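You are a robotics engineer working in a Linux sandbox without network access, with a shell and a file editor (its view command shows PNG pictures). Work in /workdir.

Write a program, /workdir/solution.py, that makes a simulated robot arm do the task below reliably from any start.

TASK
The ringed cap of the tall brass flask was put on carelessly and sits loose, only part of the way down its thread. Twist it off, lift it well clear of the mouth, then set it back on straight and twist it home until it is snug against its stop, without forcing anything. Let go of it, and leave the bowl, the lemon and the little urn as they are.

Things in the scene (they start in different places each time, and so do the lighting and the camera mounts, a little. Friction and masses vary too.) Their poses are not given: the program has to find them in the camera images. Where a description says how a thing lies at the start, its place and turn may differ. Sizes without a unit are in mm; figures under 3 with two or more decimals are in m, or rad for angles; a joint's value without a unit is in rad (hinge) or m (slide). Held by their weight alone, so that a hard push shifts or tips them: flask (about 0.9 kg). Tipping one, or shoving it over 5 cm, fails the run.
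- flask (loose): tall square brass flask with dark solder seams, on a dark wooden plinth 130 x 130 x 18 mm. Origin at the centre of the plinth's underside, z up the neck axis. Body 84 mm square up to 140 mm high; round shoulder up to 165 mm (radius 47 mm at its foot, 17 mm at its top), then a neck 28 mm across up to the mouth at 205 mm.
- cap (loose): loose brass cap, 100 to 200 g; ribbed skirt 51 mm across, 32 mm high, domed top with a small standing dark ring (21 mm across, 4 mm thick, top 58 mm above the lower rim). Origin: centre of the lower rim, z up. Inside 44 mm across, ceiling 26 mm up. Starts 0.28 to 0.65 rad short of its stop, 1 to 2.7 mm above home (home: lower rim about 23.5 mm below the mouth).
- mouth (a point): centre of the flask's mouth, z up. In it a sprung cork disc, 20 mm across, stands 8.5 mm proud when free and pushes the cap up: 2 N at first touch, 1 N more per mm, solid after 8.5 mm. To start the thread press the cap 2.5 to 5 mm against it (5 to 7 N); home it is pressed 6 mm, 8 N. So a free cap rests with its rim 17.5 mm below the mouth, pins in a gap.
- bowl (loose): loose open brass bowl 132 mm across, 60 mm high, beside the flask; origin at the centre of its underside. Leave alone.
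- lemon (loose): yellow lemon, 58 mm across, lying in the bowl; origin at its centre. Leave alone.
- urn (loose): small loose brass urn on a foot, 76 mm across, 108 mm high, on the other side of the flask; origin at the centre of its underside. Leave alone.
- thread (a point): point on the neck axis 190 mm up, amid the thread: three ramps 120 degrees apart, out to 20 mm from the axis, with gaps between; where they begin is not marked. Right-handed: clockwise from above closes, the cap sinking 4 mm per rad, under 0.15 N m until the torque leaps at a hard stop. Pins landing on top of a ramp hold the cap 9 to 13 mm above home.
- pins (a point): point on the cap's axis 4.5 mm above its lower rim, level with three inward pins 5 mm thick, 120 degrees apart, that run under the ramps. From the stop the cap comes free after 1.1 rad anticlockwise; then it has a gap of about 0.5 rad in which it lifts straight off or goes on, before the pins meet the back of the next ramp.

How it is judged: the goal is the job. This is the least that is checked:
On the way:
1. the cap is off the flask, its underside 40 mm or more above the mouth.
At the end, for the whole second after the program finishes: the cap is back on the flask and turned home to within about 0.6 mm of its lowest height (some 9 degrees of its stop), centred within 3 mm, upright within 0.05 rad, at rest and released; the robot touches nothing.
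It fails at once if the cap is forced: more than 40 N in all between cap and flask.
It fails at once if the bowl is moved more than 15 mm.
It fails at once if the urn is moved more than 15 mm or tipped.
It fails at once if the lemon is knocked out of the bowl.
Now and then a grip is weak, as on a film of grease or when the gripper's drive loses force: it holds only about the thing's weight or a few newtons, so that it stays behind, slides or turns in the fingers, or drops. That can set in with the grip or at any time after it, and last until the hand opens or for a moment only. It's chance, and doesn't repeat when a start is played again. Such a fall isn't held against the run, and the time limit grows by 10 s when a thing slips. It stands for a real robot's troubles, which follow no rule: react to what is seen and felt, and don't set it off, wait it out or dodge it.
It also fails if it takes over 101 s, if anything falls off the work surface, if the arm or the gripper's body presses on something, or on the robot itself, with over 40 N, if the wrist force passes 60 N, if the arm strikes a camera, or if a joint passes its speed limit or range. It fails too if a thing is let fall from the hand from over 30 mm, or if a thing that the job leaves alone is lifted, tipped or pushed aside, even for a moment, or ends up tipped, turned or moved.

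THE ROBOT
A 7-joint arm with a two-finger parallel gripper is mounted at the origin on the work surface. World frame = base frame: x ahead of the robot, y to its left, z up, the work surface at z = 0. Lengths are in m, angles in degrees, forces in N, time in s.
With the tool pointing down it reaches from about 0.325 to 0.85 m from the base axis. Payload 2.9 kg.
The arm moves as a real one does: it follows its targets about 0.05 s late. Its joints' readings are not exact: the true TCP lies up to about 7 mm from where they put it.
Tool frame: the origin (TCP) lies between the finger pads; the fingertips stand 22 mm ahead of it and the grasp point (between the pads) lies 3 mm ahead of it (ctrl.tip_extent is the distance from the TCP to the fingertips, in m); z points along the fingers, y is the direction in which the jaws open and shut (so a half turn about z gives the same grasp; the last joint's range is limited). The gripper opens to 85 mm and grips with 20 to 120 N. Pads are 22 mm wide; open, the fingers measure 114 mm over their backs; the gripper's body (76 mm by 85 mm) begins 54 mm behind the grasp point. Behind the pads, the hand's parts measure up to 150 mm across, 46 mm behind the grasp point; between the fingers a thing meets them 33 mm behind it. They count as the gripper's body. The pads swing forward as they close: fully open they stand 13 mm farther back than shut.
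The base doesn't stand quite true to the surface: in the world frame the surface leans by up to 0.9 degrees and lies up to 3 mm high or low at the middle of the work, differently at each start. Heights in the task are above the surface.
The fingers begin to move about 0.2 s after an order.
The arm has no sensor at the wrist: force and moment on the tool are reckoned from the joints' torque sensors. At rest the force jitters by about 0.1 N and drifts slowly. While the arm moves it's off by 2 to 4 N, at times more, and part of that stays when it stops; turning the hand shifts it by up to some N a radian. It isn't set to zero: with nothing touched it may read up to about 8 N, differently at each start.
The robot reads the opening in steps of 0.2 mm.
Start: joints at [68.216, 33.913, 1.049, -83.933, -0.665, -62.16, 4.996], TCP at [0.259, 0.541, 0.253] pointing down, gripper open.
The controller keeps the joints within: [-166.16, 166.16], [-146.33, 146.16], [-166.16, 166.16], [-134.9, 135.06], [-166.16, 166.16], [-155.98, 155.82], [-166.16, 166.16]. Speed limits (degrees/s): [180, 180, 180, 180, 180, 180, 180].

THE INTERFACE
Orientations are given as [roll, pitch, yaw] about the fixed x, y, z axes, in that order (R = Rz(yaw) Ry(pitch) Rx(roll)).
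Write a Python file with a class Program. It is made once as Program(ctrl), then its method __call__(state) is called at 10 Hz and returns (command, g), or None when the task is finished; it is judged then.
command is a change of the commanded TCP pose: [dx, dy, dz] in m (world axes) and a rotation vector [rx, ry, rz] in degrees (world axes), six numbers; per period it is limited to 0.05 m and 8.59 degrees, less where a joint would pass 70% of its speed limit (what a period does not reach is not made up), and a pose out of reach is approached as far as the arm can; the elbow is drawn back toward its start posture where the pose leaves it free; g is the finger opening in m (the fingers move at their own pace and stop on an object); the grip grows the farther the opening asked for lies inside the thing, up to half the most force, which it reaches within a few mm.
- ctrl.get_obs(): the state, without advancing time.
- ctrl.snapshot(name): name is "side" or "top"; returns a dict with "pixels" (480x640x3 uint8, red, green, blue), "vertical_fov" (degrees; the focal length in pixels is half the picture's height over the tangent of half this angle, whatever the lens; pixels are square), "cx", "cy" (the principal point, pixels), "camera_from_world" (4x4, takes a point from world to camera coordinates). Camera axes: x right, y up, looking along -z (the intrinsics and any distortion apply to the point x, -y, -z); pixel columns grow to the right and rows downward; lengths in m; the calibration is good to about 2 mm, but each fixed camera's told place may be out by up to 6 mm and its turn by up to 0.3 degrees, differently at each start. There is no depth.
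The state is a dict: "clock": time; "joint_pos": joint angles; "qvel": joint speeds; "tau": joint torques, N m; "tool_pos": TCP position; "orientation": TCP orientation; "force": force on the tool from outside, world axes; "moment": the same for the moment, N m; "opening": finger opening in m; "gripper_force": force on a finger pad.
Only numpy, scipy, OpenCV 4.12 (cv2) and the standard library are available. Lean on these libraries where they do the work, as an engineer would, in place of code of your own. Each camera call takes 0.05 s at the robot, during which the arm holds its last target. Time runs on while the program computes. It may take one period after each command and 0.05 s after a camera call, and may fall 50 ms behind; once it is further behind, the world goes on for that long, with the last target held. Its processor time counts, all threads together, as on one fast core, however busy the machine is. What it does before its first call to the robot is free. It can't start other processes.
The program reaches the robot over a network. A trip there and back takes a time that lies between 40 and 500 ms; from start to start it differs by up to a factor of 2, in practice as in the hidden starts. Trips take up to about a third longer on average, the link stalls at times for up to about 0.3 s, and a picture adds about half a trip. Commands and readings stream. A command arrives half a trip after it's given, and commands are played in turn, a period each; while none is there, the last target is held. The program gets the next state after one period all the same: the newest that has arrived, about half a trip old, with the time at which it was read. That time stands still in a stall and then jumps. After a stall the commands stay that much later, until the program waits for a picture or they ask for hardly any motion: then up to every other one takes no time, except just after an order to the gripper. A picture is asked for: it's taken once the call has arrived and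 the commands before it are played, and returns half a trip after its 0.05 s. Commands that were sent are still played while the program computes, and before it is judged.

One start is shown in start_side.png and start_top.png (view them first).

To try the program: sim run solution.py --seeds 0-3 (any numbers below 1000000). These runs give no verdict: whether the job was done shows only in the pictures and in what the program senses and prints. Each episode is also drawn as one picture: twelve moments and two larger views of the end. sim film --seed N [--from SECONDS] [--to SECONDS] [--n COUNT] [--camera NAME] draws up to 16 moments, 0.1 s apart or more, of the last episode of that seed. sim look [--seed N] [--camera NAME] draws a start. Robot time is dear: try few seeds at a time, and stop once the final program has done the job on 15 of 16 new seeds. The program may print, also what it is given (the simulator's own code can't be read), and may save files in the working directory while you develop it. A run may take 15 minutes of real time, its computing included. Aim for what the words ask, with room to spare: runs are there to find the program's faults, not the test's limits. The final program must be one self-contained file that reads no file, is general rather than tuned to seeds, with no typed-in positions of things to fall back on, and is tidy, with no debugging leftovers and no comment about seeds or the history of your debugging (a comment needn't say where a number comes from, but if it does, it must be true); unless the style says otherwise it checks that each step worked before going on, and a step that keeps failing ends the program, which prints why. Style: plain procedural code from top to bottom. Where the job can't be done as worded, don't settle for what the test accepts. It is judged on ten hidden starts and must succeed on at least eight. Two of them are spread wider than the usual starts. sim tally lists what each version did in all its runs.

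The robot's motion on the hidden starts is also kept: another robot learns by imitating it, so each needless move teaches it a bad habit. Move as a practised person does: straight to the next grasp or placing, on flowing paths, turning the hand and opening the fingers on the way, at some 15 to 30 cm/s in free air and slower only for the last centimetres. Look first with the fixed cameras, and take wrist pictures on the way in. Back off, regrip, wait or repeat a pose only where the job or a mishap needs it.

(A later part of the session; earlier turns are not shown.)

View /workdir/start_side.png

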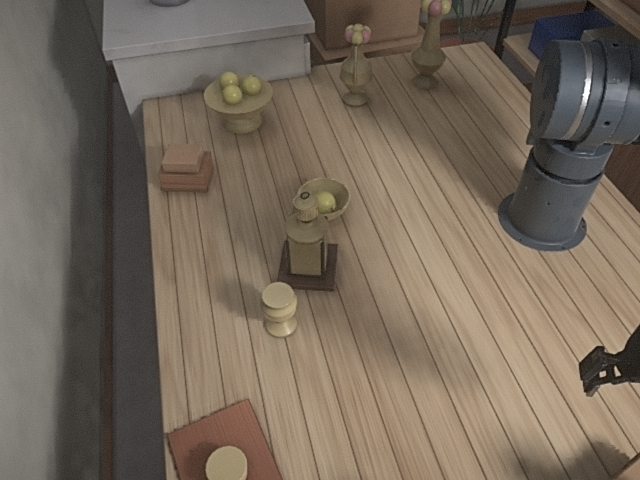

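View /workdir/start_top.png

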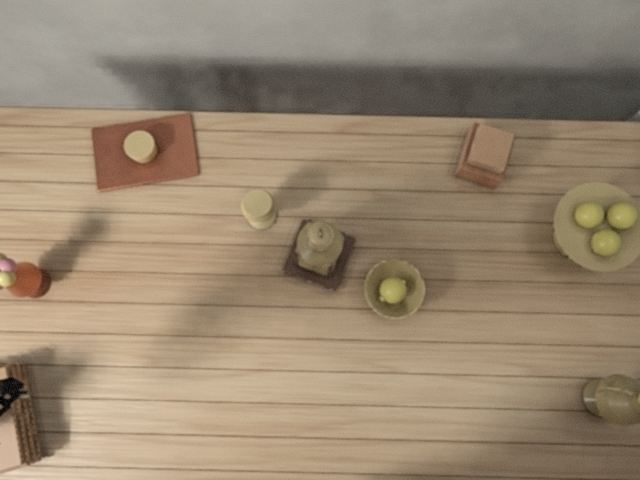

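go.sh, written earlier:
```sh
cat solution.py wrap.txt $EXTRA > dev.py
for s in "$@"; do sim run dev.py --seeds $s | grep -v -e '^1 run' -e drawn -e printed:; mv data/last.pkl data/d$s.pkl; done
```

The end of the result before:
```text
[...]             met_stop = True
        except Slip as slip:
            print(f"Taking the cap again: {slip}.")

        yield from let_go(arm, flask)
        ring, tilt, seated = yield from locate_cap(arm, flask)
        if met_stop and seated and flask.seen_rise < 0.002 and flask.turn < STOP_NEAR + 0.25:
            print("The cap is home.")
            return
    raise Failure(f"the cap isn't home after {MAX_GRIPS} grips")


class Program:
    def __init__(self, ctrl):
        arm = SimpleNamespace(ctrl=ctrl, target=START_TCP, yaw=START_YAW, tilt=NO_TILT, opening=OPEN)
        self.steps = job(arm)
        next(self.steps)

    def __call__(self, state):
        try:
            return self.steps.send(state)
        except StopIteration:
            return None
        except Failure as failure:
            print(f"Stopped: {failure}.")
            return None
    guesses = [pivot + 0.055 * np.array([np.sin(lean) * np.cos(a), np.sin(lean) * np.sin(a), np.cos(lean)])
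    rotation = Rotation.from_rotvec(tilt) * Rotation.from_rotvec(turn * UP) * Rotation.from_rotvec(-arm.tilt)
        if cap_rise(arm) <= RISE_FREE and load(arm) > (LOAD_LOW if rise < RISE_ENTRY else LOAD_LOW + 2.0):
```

```bash
cd /workdir && cat solution.py && cat go.sh wrap.txt
```

```text
"""Twist the cap off the brass flask, lift it clear, put it back and twist it home.

The cap is located by its dark ring and the flask by its dark plinth. The hand is
located in the same two cameras, so that camera and arm errors cancel. While it
turns, the cap is kept pressed on the cork: that takes the pins off the ramps and
keeps the light flask on the table. Side pictures check each stage, and after a
slip the cap is let go, looked at and taken again.

Units are m, rad and N. "turn" is the cap's angle on the flask, anticlockwise from
where it was found; "rise" is its height above where it was found.
"""
from types import SimpleNamespace

import cv2
import numpy as np
from scipy.optimize import least_squares, minimize
from scipy.spatial.transform import Rotation

UP = np.array([0.0, 0.0, 1.0])
LEVEL = np.array([1.0, 1.0, 0.0])
NO_TILT = np.zeros(3)
PERIOD = 0.1

# The robot.
START_TCP = np.array([0.259, 0.541, 0.253])
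START_YAW = np.radians(64.45)
BASE_TURN = np.radians(0.4)   # true arm against its readings, measured with the cameras
OPEN, GRIP = 0.085, 0.0493    # finger openings; GRIP squeezes the skirt with about 40 N

# The flask and its cap.
PLINTH_HALF, PLINTH_HEIGHT = 0.065, 0.018
RING_HEIGHT = 0.231           # ring centre above the table at the start
RING_RADII = 0.0082, 0.0074   # of its centre line, level and upright, as pictured
RING_ABOVE_PIVOT = 0.044      # a cap that falls askew leans about the thread's level
RING_ABOVE_TCP = 0.0155       # the pads then cover the upper half of the skirt
CAP_WEIGHT = 1.5
PITCH = 0.004                 # m per rad
STOP_NEAR, STOP_FAR = -0.28, -0.65    # the stop lies between these turns
TURN_OPEN = 1.05              # frees the pins from any start, with 0.23 rad to spare
TURN_GAP = 0.93               # after that, this is clear of both ends of the gap
RISE_FREE = 0.0042            # a free cap resting on the cork
RISE_SEATED = 0.0065          # a cap any higher has its pins on top of the ramps
RISE_CLEAR = 0.074            # rim 52 mm above the mouth

# Handling.
PRESS_DEPTH = 0.0005          # how far the pins are held below the ramps
RISE_ENTRY = 0.0005           # closing starts here; the arm sags some 2 mm as it begins to turn
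LOAD_LOW, LOAD_HIGH = 3.5, 15.0       # band for the flask's push on the held cap
LOAD_SNAG = -6.5              # less than this on the way up, and the flask is coming too
LOAD_JAM = 7.0                # more than this on the way down, and the cap has caught
LEAP = 0.10                   # N m above the torque's trend that marks the stop
NUDGE = 0.04                  # the flask turning this far shows that the pins met an end
MAX_GRIPS = 6


class Failure(Exception):
    """The job can't go on."""


class Slip(Exception):
    """The cap didn't do what the hand did and has to be taken again."""


# ---------------------------------------------------------------- camera geometry

def project(shot, points):
    view = shot["camera_from_world"]
    q = np.asarray(points) @ view[:3, :3].T + view[:3, 3]
    focal = shot["pixels"].shape[0] / 2 / np.tan(np.radians(shot["vertical_fov"]) / 2)
    return np.stack([shot["cx"] - focal * q[..., 0] / q[..., 2],
                     shot["cy"] + focal * q[..., 1] / q[..., 2]], -1)


def toward_camera(shot, point):
    """Level unit vector from the point toward the camera."""
    level = (np.linalg.inv(shot["camera_from_world"])[:3, 3] - point) * LEVEL
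    return level / np.linalg.norm(level)


def shift_to_pixels(shots, pixels, point, directions):
    """The shift of the point, within the given directions, that puts it on the pixels."""
    def miss(amounts):
        moved = point + amounts @ directions
        return np.concatenate([project(s, moved) - p for s, p in zip(shots, pixels)])
    return least_squares(miss, np.zeros(len(directions)), method="lm").x @ directions


def cut(image, corner, size):
    centre = corner + (size - 1) / 2
    return cv2.getRectSubPix(image, (size, size), (float(centre[0]), float(centre[1])))


def sample(image, pixels):
    flat = pixels.reshape(-1, pixels.shape[-2], 2).astype(np.float32)
    values = cv2.remap(image, flat, None, cv2.INTER_LINEAR, borderMode=cv2.BORDER_REPLICATE)
    return values.reshape(pixels.shape[:-1])


def grow(mask, size):
    return cv2.dilate(mask, np.ones((size, size), np.uint8))


def wrap(angle, period):
    return (angle + period / 2) % period - period / 2


# ---------------------------------------------------------------- flask and cap in the pictures

def plinth_candidates(shots, count=3):
    """Likely plinth poses (x, y, yaw): dark square frames in a plan of the table."""
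    cell, half = 0.004, 22
    xs, ys = np.arange(0.2, 0.96, cell), np.arange(-0.52, 0.52, cell)
    grid = np.stack(np.broadcast_arrays(xs[:, None], ys, PLINTH_HEIGHT), -1)
    plan = sum(sample(shot["log"], project(shot, grid)) for shot in shots)
    a, b = np.mgrid[-half:half + 1, -half:half + 1] * cell
    yaws = np.radians(np.arange(0, 90, 7.5))
    scores = []
    for yaw in yaws:
        c, s = np.cos(yaw), np.sin(yaw)
        square = np.maximum(abs(a * c + b * s), abs(b * c - a * s))
        frame = np.clip(np.maximum(square - PLINTH_HALF, 0.042 - square) / cell + 0.5, 0, 1)
        scores.append(cv2.matchTemplate(plan, frame.astype(np.float32), cv2.TM_CCOEFF_NORMED))
    scores = np.array(scores)
    for _ in range(count):
        k, i, j = np.unravel_index(scores.argmax(), scores.shape)
        yield np.array([xs[i + half], ys[j + half], yaws[k]])
        scores[:, max(i - 12, 0):i + 12, max(j - 12, 0):j + 12] = -1


def fit_plinth(shot, guess):
    """Plinth pose (x, y, yaw) near the guess, from its outline in the side picture."""
    facing = toward_camera(shot, np.r_[guess[:2], 0])
    across = np.cross(UP, facing)
    side = np.repeat(np.arange(4) * np.pi / 2, 24)
    along = np.tile(np.linspace(-0.06, 0.06, 24), 4)[:, None]

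    def outline(poses):
        angle = poses[..., 2:] + side
        normal = np.stack([np.cos(angle), np.sin(angle), 0 * angle], -1)
        return PLINTH_HALF * normal + along * np.cross(UP, normal), normal

    def contrast(poses, seen_as):
        edge, normal = outline(seen_as)
        near = normal @ facing > 0
        visible = (edge @ facing > 0.02) | (abs(edge @ across) > 0.06)
        edge, normal = outline(poses)
        edge = edge + poses[..., None, :] * LEVEL + PLINTH_HEIGHT * ~near[..., None] * UP
        outside, inside = (sample(shot["log"], project(shot, edge + d * normal))
                           for d in (0.002, -0.002))
        return (np.tanh(outside - inside) * visible).sum(-1) / visible.sum(-1)

    steps = np.mgrid[-3:4, -3:4, -10:10].reshape(3, -1).T
    poses = guess + steps * [0.004, 0.004, np.pi / 40]
    start = poses[contrast(poses, poses).argmax()]
    scale = np.array([0.002, 0.002, 0.03])
    fit = minimize(lambda x: -contrast(start + x * scale, start), np.zeros(3), method="Nelder-Mead",
                   options=dict(initial_simplex=np.eye(4, 3), xatol=0.03, fatol=1e-3))
    if -fit.fun < 0.1:
        raise Failure("the flask's plinth can't be seen where it stood")
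    return start + fit.x * scale


def find_ring(shots, guess, reach, likely_yaw=None, tilt=NO_TILT):
    """The cap's ring within `reach` pixels of the guess: match, yaw, and its pixel per picture.

    One view tells the yaw only roughly, so `likely_yaw` stands unless another fits clearly better.
    """
    size, margin, fine = 15, 6, 3
    angles = np.linspace(0, 2 * np.pi, 28, endpoint=False)[:, None]
    index = (np.arange(size * fine) + 0.5) / fine - 0.5
    corners = [np.round(project(shot, guess)) - size // 2 for shot in shots]
    leaning = Rotation.from_rotvec(tilt).as_matrix().T

    def drawn(k, yaw, du=0.0, dv=0.0, blur=0.8):
        loop = (RING_RADII[0] * np.cos(angles) * [np.cos(yaw), np.sin(yaw), 0]
                + RING_RADII[1] * np.sin(angles) * UP)
        u, v = (project(shots[k], guess + loop @ leaning) - corners[k] + [du, dv]).T[:, :, None, None]
        distance = np.sqrt(((index - u) ** 2 + (index[:, None] - v) ** 2).min(0))
        wire = 0.5 - 0.5 * np.tanh(4 * (distance - 0.7))
        return cv2.GaussianBlur(wire, (19, 19), fine * np.clip(blur, 0.3, 2.0))[1::fine, 1::fine]

    thin_dark = []
    for shot, corner in zip(shots, corners):
        patch = cut(shot["grey"], corner - reach - margin, size + 2 * (reach + margin))
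        patch = cv2.GaussianBlur(patch, (0, 0), 0.5)
        kernel = cv2.getStructuringElement(cv2.MORPH_ELLIPSE, (9, 9))
        filled = np.maximum(cv2.morphologyEx(patch, cv2.MORPH_CLOSE, kernel), 1)
        thin_dark.append(((filled - patch) / (filled + 30))[margin:-margin, margin:-margin] ** 2)

    trials = []
    for yaw in np.radians(np.arange(0, 180, 10)):
        peaks = [cv2.minMaxLoc(cv2.matchTemplate(dark, drawn(k, yaw).astype(np.float32),
                                                 cv2.TM_CCOEFF_NORMED))
                 for k, dark in enumerate(thin_dark)]
        likely = likely_yaw is not None and abs(wrap(yaw - likely_yaw, np.pi)) < 0.14
        trials.append((sum(p[1] for p in peaks) + 0.06 * likely, likely, yaw, [p[3] for p in peaks]))
    _, likely, yaw, spots = max(trials)

    def unit(patch):
        patch = patch.ravel() - patch.mean()
        return patch / (np.linalg.norm(patch) + 1e-9)

    def mismatch(x):
        return np.concatenate([
            unit(drawn(k, x[0], *x[1 + 3 * k:4 + 3 * k])) - unit(thin_dark[k][v:v + size, u:u + size])
            for k, (u, v) in enumerate(spots)])

    fit = least_squares(mismatch, np.r_[yaw, [0.0, 0.0, 0.8] * len(shots)], max_nfev=8)
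    pixels = [project(shot, guess) + spots[k] - reach + fit.x[1 + 3 * k:3 + 3 * k]
              for k, shot in enumerate(shots)]
    return 1 - fit.cost / len(shots), likely_yaw if likely else fit.x[0], pixels


def find_flask(shots):
    """What the first pictures (top, side) show: the plinth's pose and the ring's."""
    for plinth in plinth_candidates(shots):
        guess = np.r_[plinth[:2], RING_HEIGHT]
        match, ring_yaw, pixels = find_ring(shots, guess, 10)
        if match > 0.65:
            ring = guess + shift_to_pixels(shots, pixels, guess, np.eye(3))
            side_ring = ring + shift_to_pixels(shots[1:], pixels[1:], ring, np.eye(3)[:2])
            plinth = fit_plinth(shots[1], plinth)
            return SimpleNamespace(first_plinth=plinth, plinth=plinth, ring=ring,
                                   side_ring=side_ring, ring_yaw=ring_yaw, turn=0.0,
                                   gap_turn=TURN_GAP, been_off=False, seen_rise=0.0,
                                   across=np.cross(UP, toward_camera(shots[1], ring)))
    raise Failure("no flask with a ringed cap is in the pictures")


def find_leaning_cap(shots, flask):
    """A cap that isn't seated: its ring's place, its tilt (rotation vector) and the ring's yaw."""
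    pivot = flask.ring + flask_shift(flask) - RING_ABOVE_PIVOT * UP

    def tilt_toward(ring):
        return Rotation.align_vectors([ring - pivot], [UP])[0].as_rotvec()

    def locate(guess, reach):
        match, yaw, pixels = find_ring(shots, guess, reach, tilt=tilt_toward(guess))
        ring = guess + shift_to_pixels(shots, pixels, guess, np.eye(3))
        plausible = 0.038 < np.linalg.norm(ring - pivot) < 0.072
        return match * plausible, ring, yaw

    guesses = [pivot + 0.055 * np.array([np.sin(lean) * np.cos(a), np.sin(lean) * np.sin(a), np.cos(lean)])
               for lean, count in ((0.2, 4), (0.6, 10))
               for a in np.linspace(0, 2 * np.pi, count, endpoint=False)]
    _, rough, _ = max((locate(guess, 7) for guess in guesses), key=lambda found: found[0])
    match, ring, yaw = locate(rough, 3)
    if match < 0.7:
        raise Failure("the cap is no longer on the flask")
    return ring, tilt_toward(ring), yaw


def flask_shift(flask):
    return (flask.plinth - flask.first_plinth) * LEVEL


def expected_ring_yaw(flask):
    return flask.ring_yaw + flask.plinth[2] - flask.first_plinth[2] + flask.turn


def look_at_flask(arm, flask):
    """Take a side picture and update the flask's pose; the cap's turn is relative to it."""
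    shot = picture(arm, "side")
    plinth = fit_plinth(shot, flask.plinth)
    flask.turn -= plinth[2] - flask.plinth[2]
    flask.plinth = plinth
    return shot


def look_at_cap(arm, flask, rise, reach):
    """Take a side picture and update the flask's pose and the cap's turn.

    Returns the ring's offset, across the view and upward, from where `rise` would put
    it on the flask's axis; None if the ring isn't there.
    """
    shot = look_at_flask(arm, flask)
    expected = flask.side_ring + flask_shift(flask) + rise * UP
    expected_yaw = expected_ring_yaw(flask)
    match, ring_yaw, pixels = find_ring([shot], expected, reach, expected_yaw)
    if match < 0.65:
        return None
    if match > 0.8:
        flask.turn += wrap(ring_yaw - expected_yaw, np.pi)
    return shift_to_pixels([shot], pixels, expected, np.array([flask.across, UP]))


# ---------------------------------------------------------------- the hand in the pictures

def bar(y0, z0, y1, z1, thickness, width):
    ends = np.array([[y0, z0], [y1, z1]], float)
    dy, dz = (ends[1] - ends[0]) / np.linalg.norm(ends[1] - ends[0]) * thickness / 2
    return np.array([[x, y - s * dz, z + s * dy] for x in (-width / 2, width / 2)
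                     for y, z in ends for s in (-1, 1)]) / 1000


def drum(radius, z0, z1):
    return np.array([[radius * np.cos(a), radius * np.sin(a), z] for z in (z0, z1)
                     for a in np.linspace(0, 2 * np.pi, 24, endpoint=False)]) / 1000


# The open hand as convex solids in the tool frame, in mm, fitted to pictures of it.
FINGER = [bar(47.8, 9, 51.6, -35.5, 10.1, 20.6), bar(44.7, -21.7, 69.8, -41.8, 11, 12.6),
          bar(49.8, -34.2, 10.3, -68.8, 7.4, 30.5), bar(69, -33.4, 61.7, -89.6, 10.7, 24.3),
          bar(62, -77.8, 27.5, -86.2, 13.9, 7)]
HAND = (FINGER + [link * [1, -1, 1] for link in FINGER]
        + [bar(0, -47.8, 0, -93.6, 76.1, 19), drum(29, -89, -100), drum(37, -103, -151)])
WRIST = [drum(37, -135, -400)]


def silhouette(shot, solids, corner, size):
    fine = 6
    state = shot["state"]
    turn = Rotation.from_euler("xyz", state["orientation"], degrees=True)
    canvas = np.zeros((size * fine, size * fine), np.uint8)
    for solid in solids:
        pixels = (project(shot, turn.apply(solid) + state["tool_pos"]) - corner + 0.5) * fine - 0.5
        cv2.fillConvexPoly(canvas, cv2.convexHull(np.round(pixels * 16).astype(np.int32)), 255, shift=4)
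    cover = cv2.resize(canvas, (size, size), interpolation=cv2.INTER_AREA).astype(np.float32) / 255
    return cv2.GaussianBlur(cover, (0, 0), 0.7)


def hand_shift(shot, empty):
    """Pixels by which the open hand lies off its reported pose; `empty` is the view without it."""
    size, reach = 140, 13
    corner = np.round(project(shot, shot["state"]["tool_pos"] + 0.05 * UP)) - size // 2
    image, behind = cut(shot["grey"], corner, size), cut(empty["grey"], corner, size) + 1
< truncated lines 327-427 >
...'s rise by the arm's readings."""
    return arm.state["tool_pos"][2] - arm.start_level


def press_trim(arm, highest=np.inf):
    """This period's change of height that keeps the cap lightly pressed and below `highest`."""
    if not holding(arm):
        raise Slip("the cap has left the fingers")
    if not arm.fresh:
        return 0.0
    if load(arm) > LOAD_HIGH:
        return 0.0006
    if load(arm) < LOAD_LOW:
        arm.trimmed += 0.0002
        if arm.trimmed > 0.005:
            raise Slip("the fingers slide down the cap")
        return -0.0002
    following = arm.state["tool_pos"][2] - arm.target[2] < 0.0015
    return -0.00015 if cap_rise(arm) > highest and load(arm) < 10.0 and following else 0.0


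def torque_leapt(yaws, torques):
    """Whether the last few twisting torques stand above the trend of those before them."""
    if len(yaws) < 10:
        return False
    yaws, torques = np.array(yaws) - yaws[-1], np.array(torques)
    old = (np.arange(len(yaws)) < len(yaws) - 6) & (abs(yaws) < 0.8)
    spread = yaws[old] - yaws[old].mean()
    slope = spread @ torques[old] / (spread @ spread + 0.02)
    excess = torques[-4:] - torques[old].mean() - slope * (yaws[-4:] - yaws[old].mean())
    return excess.mean() > LEAP and excess.min() > LEAP / 2


# ---------------------------------------------------------------- the stages of the job

def sight_hand(arm, flask, first_shots):
    """Stop on the way in, where both cameras see the fingers, and measure the arm's error."""
    x, y, z = flask.ring
    station = np.array([np.clip(x - 0.05, 0.45, 0.54), np.clip(y + 0.14, 0.19, 0.34), z + 0.06])
    seconds = 0.6 + np.linalg.norm(station - arm.target) / 0.28
    yield from travel(arm, station, np.radians(48), seconds)
    yield from step(arm)
    shots = [picture(arm, "top"), picture(arm, "side")]
    middle = arm.state["tool_pos"] + 0.05 * UP
    pixels = [project(shot, middle) + hand_shift(shot, empty) for shot, empty in zip(shots, first_shots)]
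    error = shift_to_pixels(shots, pixels, middle, np.eye(3))
    arm.error = error + BASE_TURN * np.cross(UP, flask.ring - middle)


def take_hold(arm, flask, ring, tilt, yaw):
    """Swing in over the cap, come down around it along its axis and grip."""
    axis = tilted_up(tilt)
    grasp = ring - arm.error - RING_ABOVE_TCP * axis
    # Ending slightly inward takes up the shoulder's friction in the direction of the twist.
    outside = grasp + 0.005 * outward(grasp)
    above = outside + 0.045 * axis
    bend = above + max(arm.target[2] - above[2], 0.0) * axis
    t = np.linspace(0, 1, 20)[:, None]
    path = np.vstack([(1 - t) ** 2 * arm.target + 2 * t * (1 - t) * bend + t ** 2 * above,
                      outside + 0.002 * axis, grasp])
    yield from travel(arm, path, yaw, 1.0 + np.linalg.norm(grasp - arm.target) / 0.2, tilt)
    yield from wait_for(arm, lambda: np.linalg.norm(arm.state["tool_pos"] - grasp) < 0.003, 1.0)

    arm.opening = GRIP
    unloaded = []
    for _ in range(20):
        if arm.state["opening"] > 0.065:
            unloaded.append(arm.state["force"][2])
        yield from step(arm)
        if arm.state["gripper_force"] > 0.3 and arm.state["opening"] < 0.056:
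            break
    else:
        raise Slip("the fingers didn't close on the cap")
    arm.zeros = [(arm.yaw, np.median(unloaded) - CAP_WEIGHT)]
    arm.trimmed = 0.0
    # The TCP that would hold the cap, in this grip, where it was first found.
    origin = flask.ring - arm.error - RING_ABOVE_TCP * UP + arm.state["tool_pos"] - grasp
    arm.over_axis, arm.start_level = origin * LEVEL, origin[2]


def press(arm):
    """Push the held cap down until the hand, not the ramps, bears the cork's force."""
    while load(arm) < LOAD_LOW:
        yield from step(arm, UP * press_trim(arm))


def unscrew(arm, flask):
    """Twist the cap anticlockwise until its pins are in the gap."""
    yield from press(arm)
    angle, cork = TURN_OPEN - flask.turn, load(arm)
    shares = np.diff(ease(np.linspace(0, 1, 7 + round(abs(angle) / 0.05))))
    # As the twist ends the base joint reverses late and the hand drifts to the right: lean left.
    lean = 0.0004 * np.cross(UP, outward(arm.target))
    for k, share in enumerate(shares):
        yield from step(arm, UP * press_trim(arm) + lean * (k >= len(shares) - 4), angle * share)
        flask.turn += angle * share
    arm.zeros.append((arm.yaw, arm.state["force"][2] - cork))
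    flask_yaw = flask.plinth[2]
    look_at_cap(arm, flask, 0.001, 4)
    if flask.plinth[2] > flask_yaw + NUDGE and flask.turn > 0.6:
        flask.gap_turn = flask.turn - 0.22    # the pins met the next ramp and nudged the flask
    elif flask.turn < TURN_GAP:
        raise Slip("the cap didn't turn with the fingers")


def lift_clear(arm, flask):
    """Raise the cap well above the mouth, facing the gap; return the TCP that centres it there."""
    low, tilt = arm.target, arm.tilt
    top = arm.over_axis + flask_shift(flask) + (arm.start_level + RISE_CLEAR) * UP
    yaw = arm.yaw + flask.gap_turn - flask.turn
    flask.turn = flask.gap_turn
    path = [low + 0.03 * tilted_up(tilt), top] if tilt.any() else top
    if not (yield from travel(arm, path, yaw, 1.3, watch=lambda: load(arm) < LOAD_SNAG)):
        yield from travel(arm, low, arm.yaw, 0.6 + (arm.target[2] - low[2]) / 0.03, tilt)
        flask.turn -= 0.2
        raise Slip("the pins are still under the ramps")
    yield from step(arm)
    offset = look_at_cap(arm, flask, RISE_CLEAR, 7) if holding(arm) else None
    if not holding(arm):
        flask.turn = flask.gap_turn
        raise Slip("the cap didn't come up with the fingers")
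    arm.zeros = arm.zeros[:1] + [(arm.yaw, arm.state["force"][2])]

    # Toward the camera, follow the flask's own shift; across its view, the ring shows the way.
    centred = arm.over_axis + flask_shift(flask)
    if offset is not None:
        miss = (arm.state["tool_pos"] - offset - centred) @ flask.across
        centred += np.clip(miss, -0.004, 0.004) * flask.across
        sag = cap_rise(arm) - RISE_CLEAR - offset[2]
        if abs(sag) > 0.004:
            arm.start_level += sag
    if not flask.been_off and cap_rise(arm) < RISE_CLEAR - 0.008:
        yield from travel(arm, centred + (arm.start_level + RISE_CLEAR) * UP, arm.yaw, 0.5)
    flask.been_off = True
    return centred


def set_on(arm, flask, centred):
    """Lower the cap over the neck onto the cork, by feel. Returns the rise at which it jams, if so."""
    yaw = arm.yaw + flask.gap_turn - flask.turn
    flask.turn = flask.gap_turn
    yield from travel(arm, centred + (arm.start_level + 0.026) * UP, yaw, 0.9)
    unloaded = []
    while True:
        rise = arm.target[2] - arm.start_level
        if not holding(arm):
            raise Slip("the cap dropped from the fingers")
        if rise < RISE_ENTRY - 0.006:
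            raise Slip("the cork can't be felt")
        if load(arm) > LOAD_JAM and cap_rise(arm) > RISE_FREE:
            jam = cap_rise(arm)
            yield from step(arm, 0.006 * UP)
            return jam
        if cap_rise(arm) <= RISE_FREE and load(arm) > (LOAD_LOW if rise < RISE_ENTRY else LOAD_LOW + 2.0):
            arm.start_level = arm.target[2] - RISE_ENTRY    # the cork is the better gauge
            return None
        if 0.016 < cap_rise(arm) < 0.028:
            unloaded.append(arm.state["force"][2])
            arm.zeros[1] = (arm.yaw, np.median(unloaded))
        speed = np.interp(rise, [0.013, 0.020, 0.026], [0.005, 0.010, 0.016])
        yield from step(arm, -UP * speed * PERIOD * arm.fresh)


def lift_and_set_on(arm, flask):
    """Take the cap off and put it back, with a second try if it jams."""
    centred = yield from lift_clear(arm, flask)
    jam = yield from set_on(arm, flask, centred)
    if jam is None:
        return
    print("The cap jammed on the neck; lifting it again.")
    level, gap_turn = arm.start_level, flask.gap_turn
    centred = yield from lift_clear(arm, flask)
    if arm.start_level == level:
        # A high jam is on a ramp's leading end, a low one on the tail of the next ramp.
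        flask.gap_turn += 0.15 if jam > 0.0093 else -0.15
    if (yield from set_on(arm, flask, centred)) is not None:
        flask.gap_turn = gap_turn
        raise Slip("the cap jammed twice")


def screw_home(arm, flask):
    """Twist clockwise until the torque leaps and the flask is seen to have come round with it.

    With the pins pressed off the ramps, only the stop can turn the flask.
    """
    arm.trimmed = 0.0
    yield from press(arm)
    flask_yaw = flask.plinth[2]
    may_look = min(STOP_NEAR - 0.04, flask.turn - 0.08)
    must_look = min(STOP_FAR - 0.08, flask.turn - 0.15)
    last_turn = must_look - 0.33
    yaws, torques, rate = [], [], 0.0
    while flask.turn > last_turn:
        if load(arm) < 1.0:
            yield from press(arm)
            look_at_flask(arm, flask)
            flask_yaw, rate = flask.plinth[2], 0.0
        rate = min(rate + 0.12, 0.16 + 0.17 * max(flask.turn - STOP_NEAR, 0.0))
        below_ramp = PITCH * flask.turn - PRESS_DEPTH
        yield from step(arm, UP * press_trim(arm, below_ramp), -rate * PERIOD)
        flask.turn -= rate * PERIOD
        if arm.fresh:
            yaws.append(hand_yaw(arm))
            torques.append(arm.state["moment"][2])
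        if flask.turn < must_look or (flask.turn < may_look and torque_leapt(yaws, torques)):
            look_at_flask(arm, flask)
            if flask.plinth[2] < flask_yaw - NUDGE and load(arm) > 1.0:
                return
            may_look, must_look = flask.turn - 0.06, min(must_look, flask.turn - 0.15)
    raise Slip("the cap didn't reach its stop")


def let_go(arm, flask):
    """Open the fingers and rise out of the side camera's way."""
    arm.opening = OPEN
    yield from step(arm, 0.0006 * UP)
    if not (yield from wait_for(arm, lambda: arm.state["opening"] > 0.056, 2.0)):
        raise Failure("the fingers don't open")
    clear = arm.target + 0.03 * tilted_up(arm.tilt)
    yield from travel(arm, [clear, np.r_[clear[:2], flask.ring[2] + 0.09]], arm.yaw, 1.0)


def locate_cap(arm, flask):
    """Look at the released cap: its ring's place, its tilt, and whether it is seated on the neck."""
    turn, flask_yaw = flask.turn, flask.plinth[2]
    offset = look_at_cap(arm, flask, 0.0, 6)
    origin = flask.ring + flask_shift(flask)

    def in_place(offset):
        return np.linalg.norm(offset[:2]) < 0.004 and abs(offset[2]) < RISE_SEATED

    if offset is None or not in_place(offset):
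        # One view can't tell height from lean: move out of the top camera's way.
        flask.turn = turn - (flask.plinth[2] - flask_yaw)
        side = picture(arm, "side")
        yield from travel(arm, arm.target + [0.0, 0.18, 0.0], arm.yaw, 1.2)
        ring, tilt, ring_yaw = find_leaning_cap([picture(arm, "top"), side], flask)
        flask.turn += wrap(ring_yaw - expected_ring_yaw(flask), np.pi)
        offset = ring - origin
        if not in_place(offset):
            return ring, tilt, False
    flask.seen_rise = offset[2]
    return origin + min(PITCH * flask.turn, RISE_FREE) * UP, NO_TILT, True


def job(arm):
    arm.state = yield
    first_shots = [picture(arm, "top"), picture(arm, "side")]
    flask = find_flask(first_shots)
    yield from sight_hand(arm, flask, first_shots)

    # With this yaw at turn 0, the side camera sees the ring between the fingers in the gap.
    first_yaw = np.arctan2(-flask.across[0], flask.across[1]) - np.radians(42)

    ring, tilt, seated = flask.ring, NO_TILT, True
    for _ in range(MAX_GRIPS):
        met_stop = False
        try:
            yield from take_hold(arm, flask, ring, tilt, first_yaw + flask.turn)
            if seated and not flask.been_off and flask.turn < flask.gap_turn - 0.04:
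                yield from unscrew(arm, flask)
            if not (seated and flask.been_off):
                yield from lift_and_set_on(arm, flask)
            yield from screw_home(arm, flask)
            met_stop = True
        except Slip as slip:
            print(f"Taking the cap again: {slip}.")

        yield from let_go(arm, flask)
        ring, tilt, seated = yield from locate_cap(arm, flask)
        if met_stop and seated and flask.seen_rise < 0.002 and flask.turn < STOP_NEAR + 0.25:
            print("The cap is home.")
            return
    raise Failure(f"the cap isn't home after {MAX_GRIPS} grips")


class Program:
    def __init__(self, ctrl):
        arm = SimpleNamespace(ctrl=ctrl, target=START_TCP, yaw=START_YAW, tilt=NO_TILT, opening=OPEN)
        self.steps = job(arm)
        next(self.steps)

    def __call__(self, state):
        try:
            return self.steps.send(state)
        except StopIteration:
            return None
        except Failure as failure:
            print(f"Stopped: {failure}.")
            return None
cat solution.py wrap.txt $EXTRA > dev.py
for s in "$@"; do sim run dev.py --seeds $s | grep -v -e '^1 run' -e drawn -e printed:; mv data/last.pkl data/d$s.pkl; done

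import pickle,os,sys as _sys
_L=[];_S=[]
_pic=picture
def picture(arm,name):
    s=_pic(arm,name);_S.append((name,{k:v for k,v in s.items() if k not in('grey','log')}));return s
_fr=find_ring
def find_ring(*a,**k):
    r=_fr(*a,**k);_S[-1][1]['ring']=r;return r
_look=look_at_cap
def look_at_cap(arm,flask,rise,reach):
    t0=flask.turn;r=_look(arm,flask,rise,reach);m,y,_=_S[-1][1]['ring'];d=flask.plinth-flask.first_plinth
    print('t%.1f flask %s turn %.2f->%.2f seen %.2f match %.2f'%(arm.state['clock'],(d*[1e3,1e3,57.3]).round(1),t0,flask.turn,flask.turn+wrap(y-flask.ring_yaw-d[2]-flask.turn,np.pi),m),None if r is None else (r*1e3).round(1))
    _S[-1][1]['at']=flask.side_ring;return r
_lf=look_at_flask
def look_at_flask(arm,flask):
    r=_lf(arm,flask)
    if _sys._getframe(1).f_code.co_name=='screw_home': print('t%.1f stop? flask'%arm.state['clock'],((flask.plinth-flask.first_plinth)*[1e3,1e3,57.3]).round(1),round(flask.turn,2))
    return r
_fl=find_leaning_cap
def find_leaning_cap(shots,flask):
    r=_fl(shots,flask);print('  leaning',((r[0]-flask.ring-flask_shift(flask))*1e3).round(1),np.degrees(r[1]).round(),round(_S[-1][1]['ring'][0],2),round(wrap(r[2]-expected_ring_yaw(flask),np.pi),2));return r
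_so=set_on
def set_on(arm,flask,c):
    print('  centring',((c-arm.target)[:2]*1e3).round(1));j=yield from _so(arm,flask,c)
    if j is not None: print('  JAM',j)
    return j
_P=Program
class Program(_P):
    def __call__(s,st):
        g=s.steps;arm=g.gi_frame.f_locals['arm'];tag=[]
        while g is not None: tag.append(g.gi_code.co_name);g=g.gi_yieldfrom
        s.tag=tag;s.arm=arm
        r=_P.__call__(s,st)
        _L.append((tag,arm.target.copy(),arm.yaw,st,load(arm) if hasattr(arm,'zeros') else 0,getattr(arm,'start_level',0)))
        if r is None: pickle.dump((_S,_L),open('/workdir/data/last.pkl','wb'))
        return s.hook(r) if r is not None and hasattr(s,'hook') else r
```

```bash
cd /workdir && sed -n 322,432p solution.py; cat pl.py
```

```text
def hand_shift(shot, empty):
    """Pixels by which the open hand lies off its reported pose; `empty` is the view without it."""
    size, reach = 140, 13
    corner = np.round(project(shot, shot["state"]["tool_pos"] + 0.05 * UP)) - size // 2
    image, behind = cut(shot["grey"], corner, size), cut(empty["grey"], corner, size) + 1
    model = silhouette(shot, HAND, corner, size)
    clear = grow(silhouette(shot, WRIST, corner, size), 5) < 0.01
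    behind *= np.median((image / behind)[clear & (grow(model, 31) > 0.5) & (grow(model, 13) < 0.1)])
    dark = np.percentile(image[clear & (grow(model, 7) > 0.5)], 15)
    cover = np.clip((behind - image) / np.maximum(behind - dark, 20), 0, 1)
    trust = np.clip((behind - dark - 20) / 40, 0.01, 1)
    zone = clear & (grow(model, 7) > 0.5)

    def slide(picture_term, model_term):
        return cv2.matchTemplate(np.pad(picture_term, reach).astype(np.float32),
                                 model_term.astype(np.float32), cv2.TM_CCORR)

    def vertex(a, b, c):
        return 0.5 * (a - c) / (a - 2 * b + c)

    cost = (slide(trust * cover ** 2, zone) - 2 * slide(trust * cover, zone * model)
            + slide(trust, zone * model ** 2)) / slide(trust, zone)
    v, u = np.unravel_index(cost.argmin(), cost.shape)
    if cost[v, u] > 0.15 or min(u, v) == 0 or max(u, v) == 2 * reach:
        raise Failure("the hand can't be made out in the pictures")
    return np.array([u + vertex(*cost[v, u - 1:u + 2]), v + vertex(*cost[v - 1:v + 2, u])]) - reach


# ---------------------------------------------------------------- moving and sensing

def picture(arm, name):
    shot = dict(arm.ctrl.snapshot(name))
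    arm.state = shot["state"] = arm.ctrl.get_obs()
    shot["grey"] = shot["pixels"][..., :2].mean(2, dtype=np.float32)
    shot["log"] = cv2.GaussianBlur(np.log(shot["grey"] + 8), (0, 0), 0.8)
    return shot


def step(arm, move=(0.0, 0.0, 0.0), turn=0.0, tilt=None):
    """Command one period of motion and take in the next state."""
    tilt = arm.tilt if tilt is None else tilt
    rotation = Rotation.from_rotvec(tilt) * Rotation.from_rotvec(turn * UP) * Rotation.from_rotvec(-arm.tilt)
    arm.target, arm.yaw, arm.tilt = arm.target + move, arm.yaw + turn, tilt
    state = yield np.r_[move, rotation.as_rotvec(degrees=True)], arm.opening
    arm.fresh = state["clock"] > arm.state["clock"] + 0.01
    arm.state = state


def wait_for(arm, condition, seconds):
    for _ in range(round(seconds / PERIOD)):
        if condition():
            break
        yield from step(arm)
    return condition()


def ease(fraction):
    fraction = np.clip(fraction, 0, 1)
    return fraction ** 2 * (3 - 2 * fraction)


def travel(arm, path, yaw, seconds, tilt=NO_TILT, watch=None):
    """Follow a polyline smoothly; False if `watch` cut it short.

    The hand turns and takes on a tilt early on the way, and sheds a tilt late.
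    """
    path = np.vstack([arm.target, path])
    distance = np.r_[0, np.cumsum(np.linalg.norm(np.diff(path, axis=0), axis=1) + 1e-9)]
    first_yaw, first_tilt = arm.yaw, arm.tilt
    seconds = max(seconds, 2.5 * np.hypot(yaw - first_yaw, np.linalg.norm(tilt - first_tilt)))
    for time in np.linspace(0, 1, round(seconds / PERIOD) + 1)[1:]:
        point = [np.interp(ease(time) * distance[-1], distance, axis) for axis in path.T]
        early, late = ease(time / 0.6), ease((time - 0.4) / 0.6)
        yield from step(arm, point - arm.target, first_yaw + (yaw - first_yaw) * early - arm.yaw,
                        first_tilt + (tilt - first_tilt) * (early if tilt.any() else late))
        if watch and watch():
            return False
    return True


def tilted_up(tilt):
    return Rotation.from_rotvec(tilt).apply(UP)


def outward(point):
    """Level unit vector away from the robot's base."""
    return point * LEVEL / np.linalg.norm(point[:2])


def hand_yaw(arm):
    return arm.yaw + wrap(np.radians(arm.state["orientation"][2]) - arm.yaw, 2 * np.pi)


def holding(arm):
    """Whether the cap is between the closed fingers, however weakly they hold it."""
    return arm.state["gripper_force"] > 0.3 or GRIP + 0.0006 < arm.state["opening"] < 0.053


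def load(arm):
    """Upward push of the flask on the held cap. The sensor's zero moves with the hand's yaw."""
    yaws, zeros = zip(*sorted(arm.zeros))
    return arm.state["force"][2] - np.interp(hand_yaw(arm), yaws, zeros)


def cap_rise(arm):
    """The held cap's rise by the arm's readings."""
    return arm.state["tool_pos"][2] - arm.start_level


def press_trim(arm, highest=np.inf):
    """This period's change of height that keeps the cap lightly pressed and below `highest`."""
from u import *
from plot import plot
import sys
ims=[];rows=[]
for f in sys.argv[1:]:
    S,L=pickle.load(open('data/d%s.pkl'%f,'rb'));k=next(i for i,x in enumerate(L) if x[5]);G=L[k][1]*[1,1,0]+[0,0,L[k][5]];L=L[k-10:];l=[x[3] for x in L]
    A=lambda k:np.array([x[k] for x in l]);t=A('clock');F=A('force');M=A('moment');P=(A('tool_pos')-G)*1e3
    plot(t,[(f+' yaw, grip, z',[A('orientation')[:,2],A('gripper_force'),P[:,2]]),('xyz cz',[*P.T,np.array([(x[1]-G)[2]*1e3 for x in L])],-6,6),('Mz',[M[:,2]]),('Fxy load',[*(F-F[:8].mean(0)).T[:2],np.array([x[4] for x in L])],-10,20)],H=min(230,480//len(sys.argv[1:])));ims.append(cv2.imread('v.png'))
    ss=[s for n,s in S if 'at' in s];r=[crop(s,ss[0]['at']+[0,0,.01],50,300,.7)[0] for s in ss][:6];rows.append(np.hstack(r+[r[0]*0]*(6-len(r)))[:,:,::-1])
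cv2.imwrite('v.png',np.vstack(ims));cv2.imwrite('w.png',np.vstack(rows))
```

```bash
cd /workdir && python3 - <<'E'
s=open('solution.py').read()
def rep(a,b):
    global s
    assert s.count(a)==1,a
    s=s.replace(a,b)
rep("""    guesses = [pivot + 0.055 * np.array([np.sin(lean) * np.cos(a), np.sin(lean) * np.sin(a), np.cos(lean)])
""","""    guesses = [pivot + 0.055 * tilted_up(lean * np.array([-np.sin(a), np.cos(a), 0.0]))
""")
rep("""    rotation = Rotation.from_rotvec(tilt) * Rotation.from_rotvec(turn * UP) * Rotation.from_rotvec(-arm.tilt)
""","""    rotation = (Rotation.from_rotvec(tilt) * Rotation.from_rotvec(turn * UP)
                * Rotation.from_rotvec(-arm.tilt))
""")
rep("""        if cap_rise(arm) <= RISE_FREE and load(arm) > (LOAD_LOW if rise < RISE_ENTRY else LOAD_LOW + 2.0):
""","""        enough = LOAD_LOW if rise < RISE_ENTRY else LOAD_LOW + 2.0
        if cap_rise(arm) <= RISE_FREE and load(arm) > enough:
""")
rep("""    unloaded = []
    for _ in range(20):
        if arm.state["opening"] > 0.065:
            unloaded.append(arm.state["force"][2])
        yield from step(arm)
""","""    unloaded = [arm.state["force"][2]]
    for _ in range(20):
        yield from step(arm)
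        if arm.state["opening"] > 0.065:
            unloaded.append(arm.state["force"][2])
""")
open('solution.py','w').write(s)
E
cat >> wrap.txt <<'E'
_call=Program.__call__
def _c(s,st):
    r=_call(s,st)
    if r is None: print('END t%.1f peak load %.1f'%(st['clock'],max(x[4] for x in _L if x[0][-1:]!=['x'] and x[3]['gripper_force']>.3)))
    return r
Program.__call__=_c
E
EXTRA=drop2.txt bash go.sh 17
```

```text
seed 17: ran (47.29 s, 1.67 s of it while the program computed)
  peaks (forces smoothed over 0.04 s; joint_speed as a share of its limit): {'wrist_N': 15.05, 'joint_speed': 0.34}
    t10.3 flask [ 0.1 -0.1 -0.2] turn 1.05->1.05 seen 1.05 match 0.93 [-0.2  0.1 -2.1]
    t12.2 flask [ 0.  -0.1 -0.1] turn 0.93->0.93 seen 0.93 match 0.94 [-0.1  0.   2. ]
    Taking the cap again: injected drop.
    t15.8 flask [ 0.1 -0.1 -0.4] turn 0.93->0.93 seen 0.93 match 0.89 [12.1 -2.9  3.6]
      leaning [-3.4 28.1 -5.6] [-36.  -4.   0.] 0.94 0.14
    t23.7 flask [-1.3  5.3 -1.6] turn 0.93->0.95 seen 0.95 match 0.97 [ 0.8 -0.2 11.9]
      centring [0.1 5. ]
      JAM 0.021667795193107242
    The cap jammed on the neck; lifting it again.
    t27.2 flask [-2.2  2.  -1.4] turn 0.93->0.93 seen 0.93 match 0.95 [ -1.8   0.4 -10.1]
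      centring [ 1.  -3.7]
      JAM 0.01103919986421667
    Taking the cap again: the cap jammed twice.
    t32.4 flask [-2.4  0.3 -1.4] turn 0.93->0.93 seen 0.93 match 0.87 [ 1.  -0.2  4. ]
    t43.9 stop? flask [-3.8  4.2 -4.1] -0.52
    t45.8 flask [-3.6  4.3 -4.6] turn -0.52->-0.51 seen -0.51 match 0.85 [ 0.6 -0.2 -2.5]
    The cap is home.
    END t45.4 peak load 14.4
```

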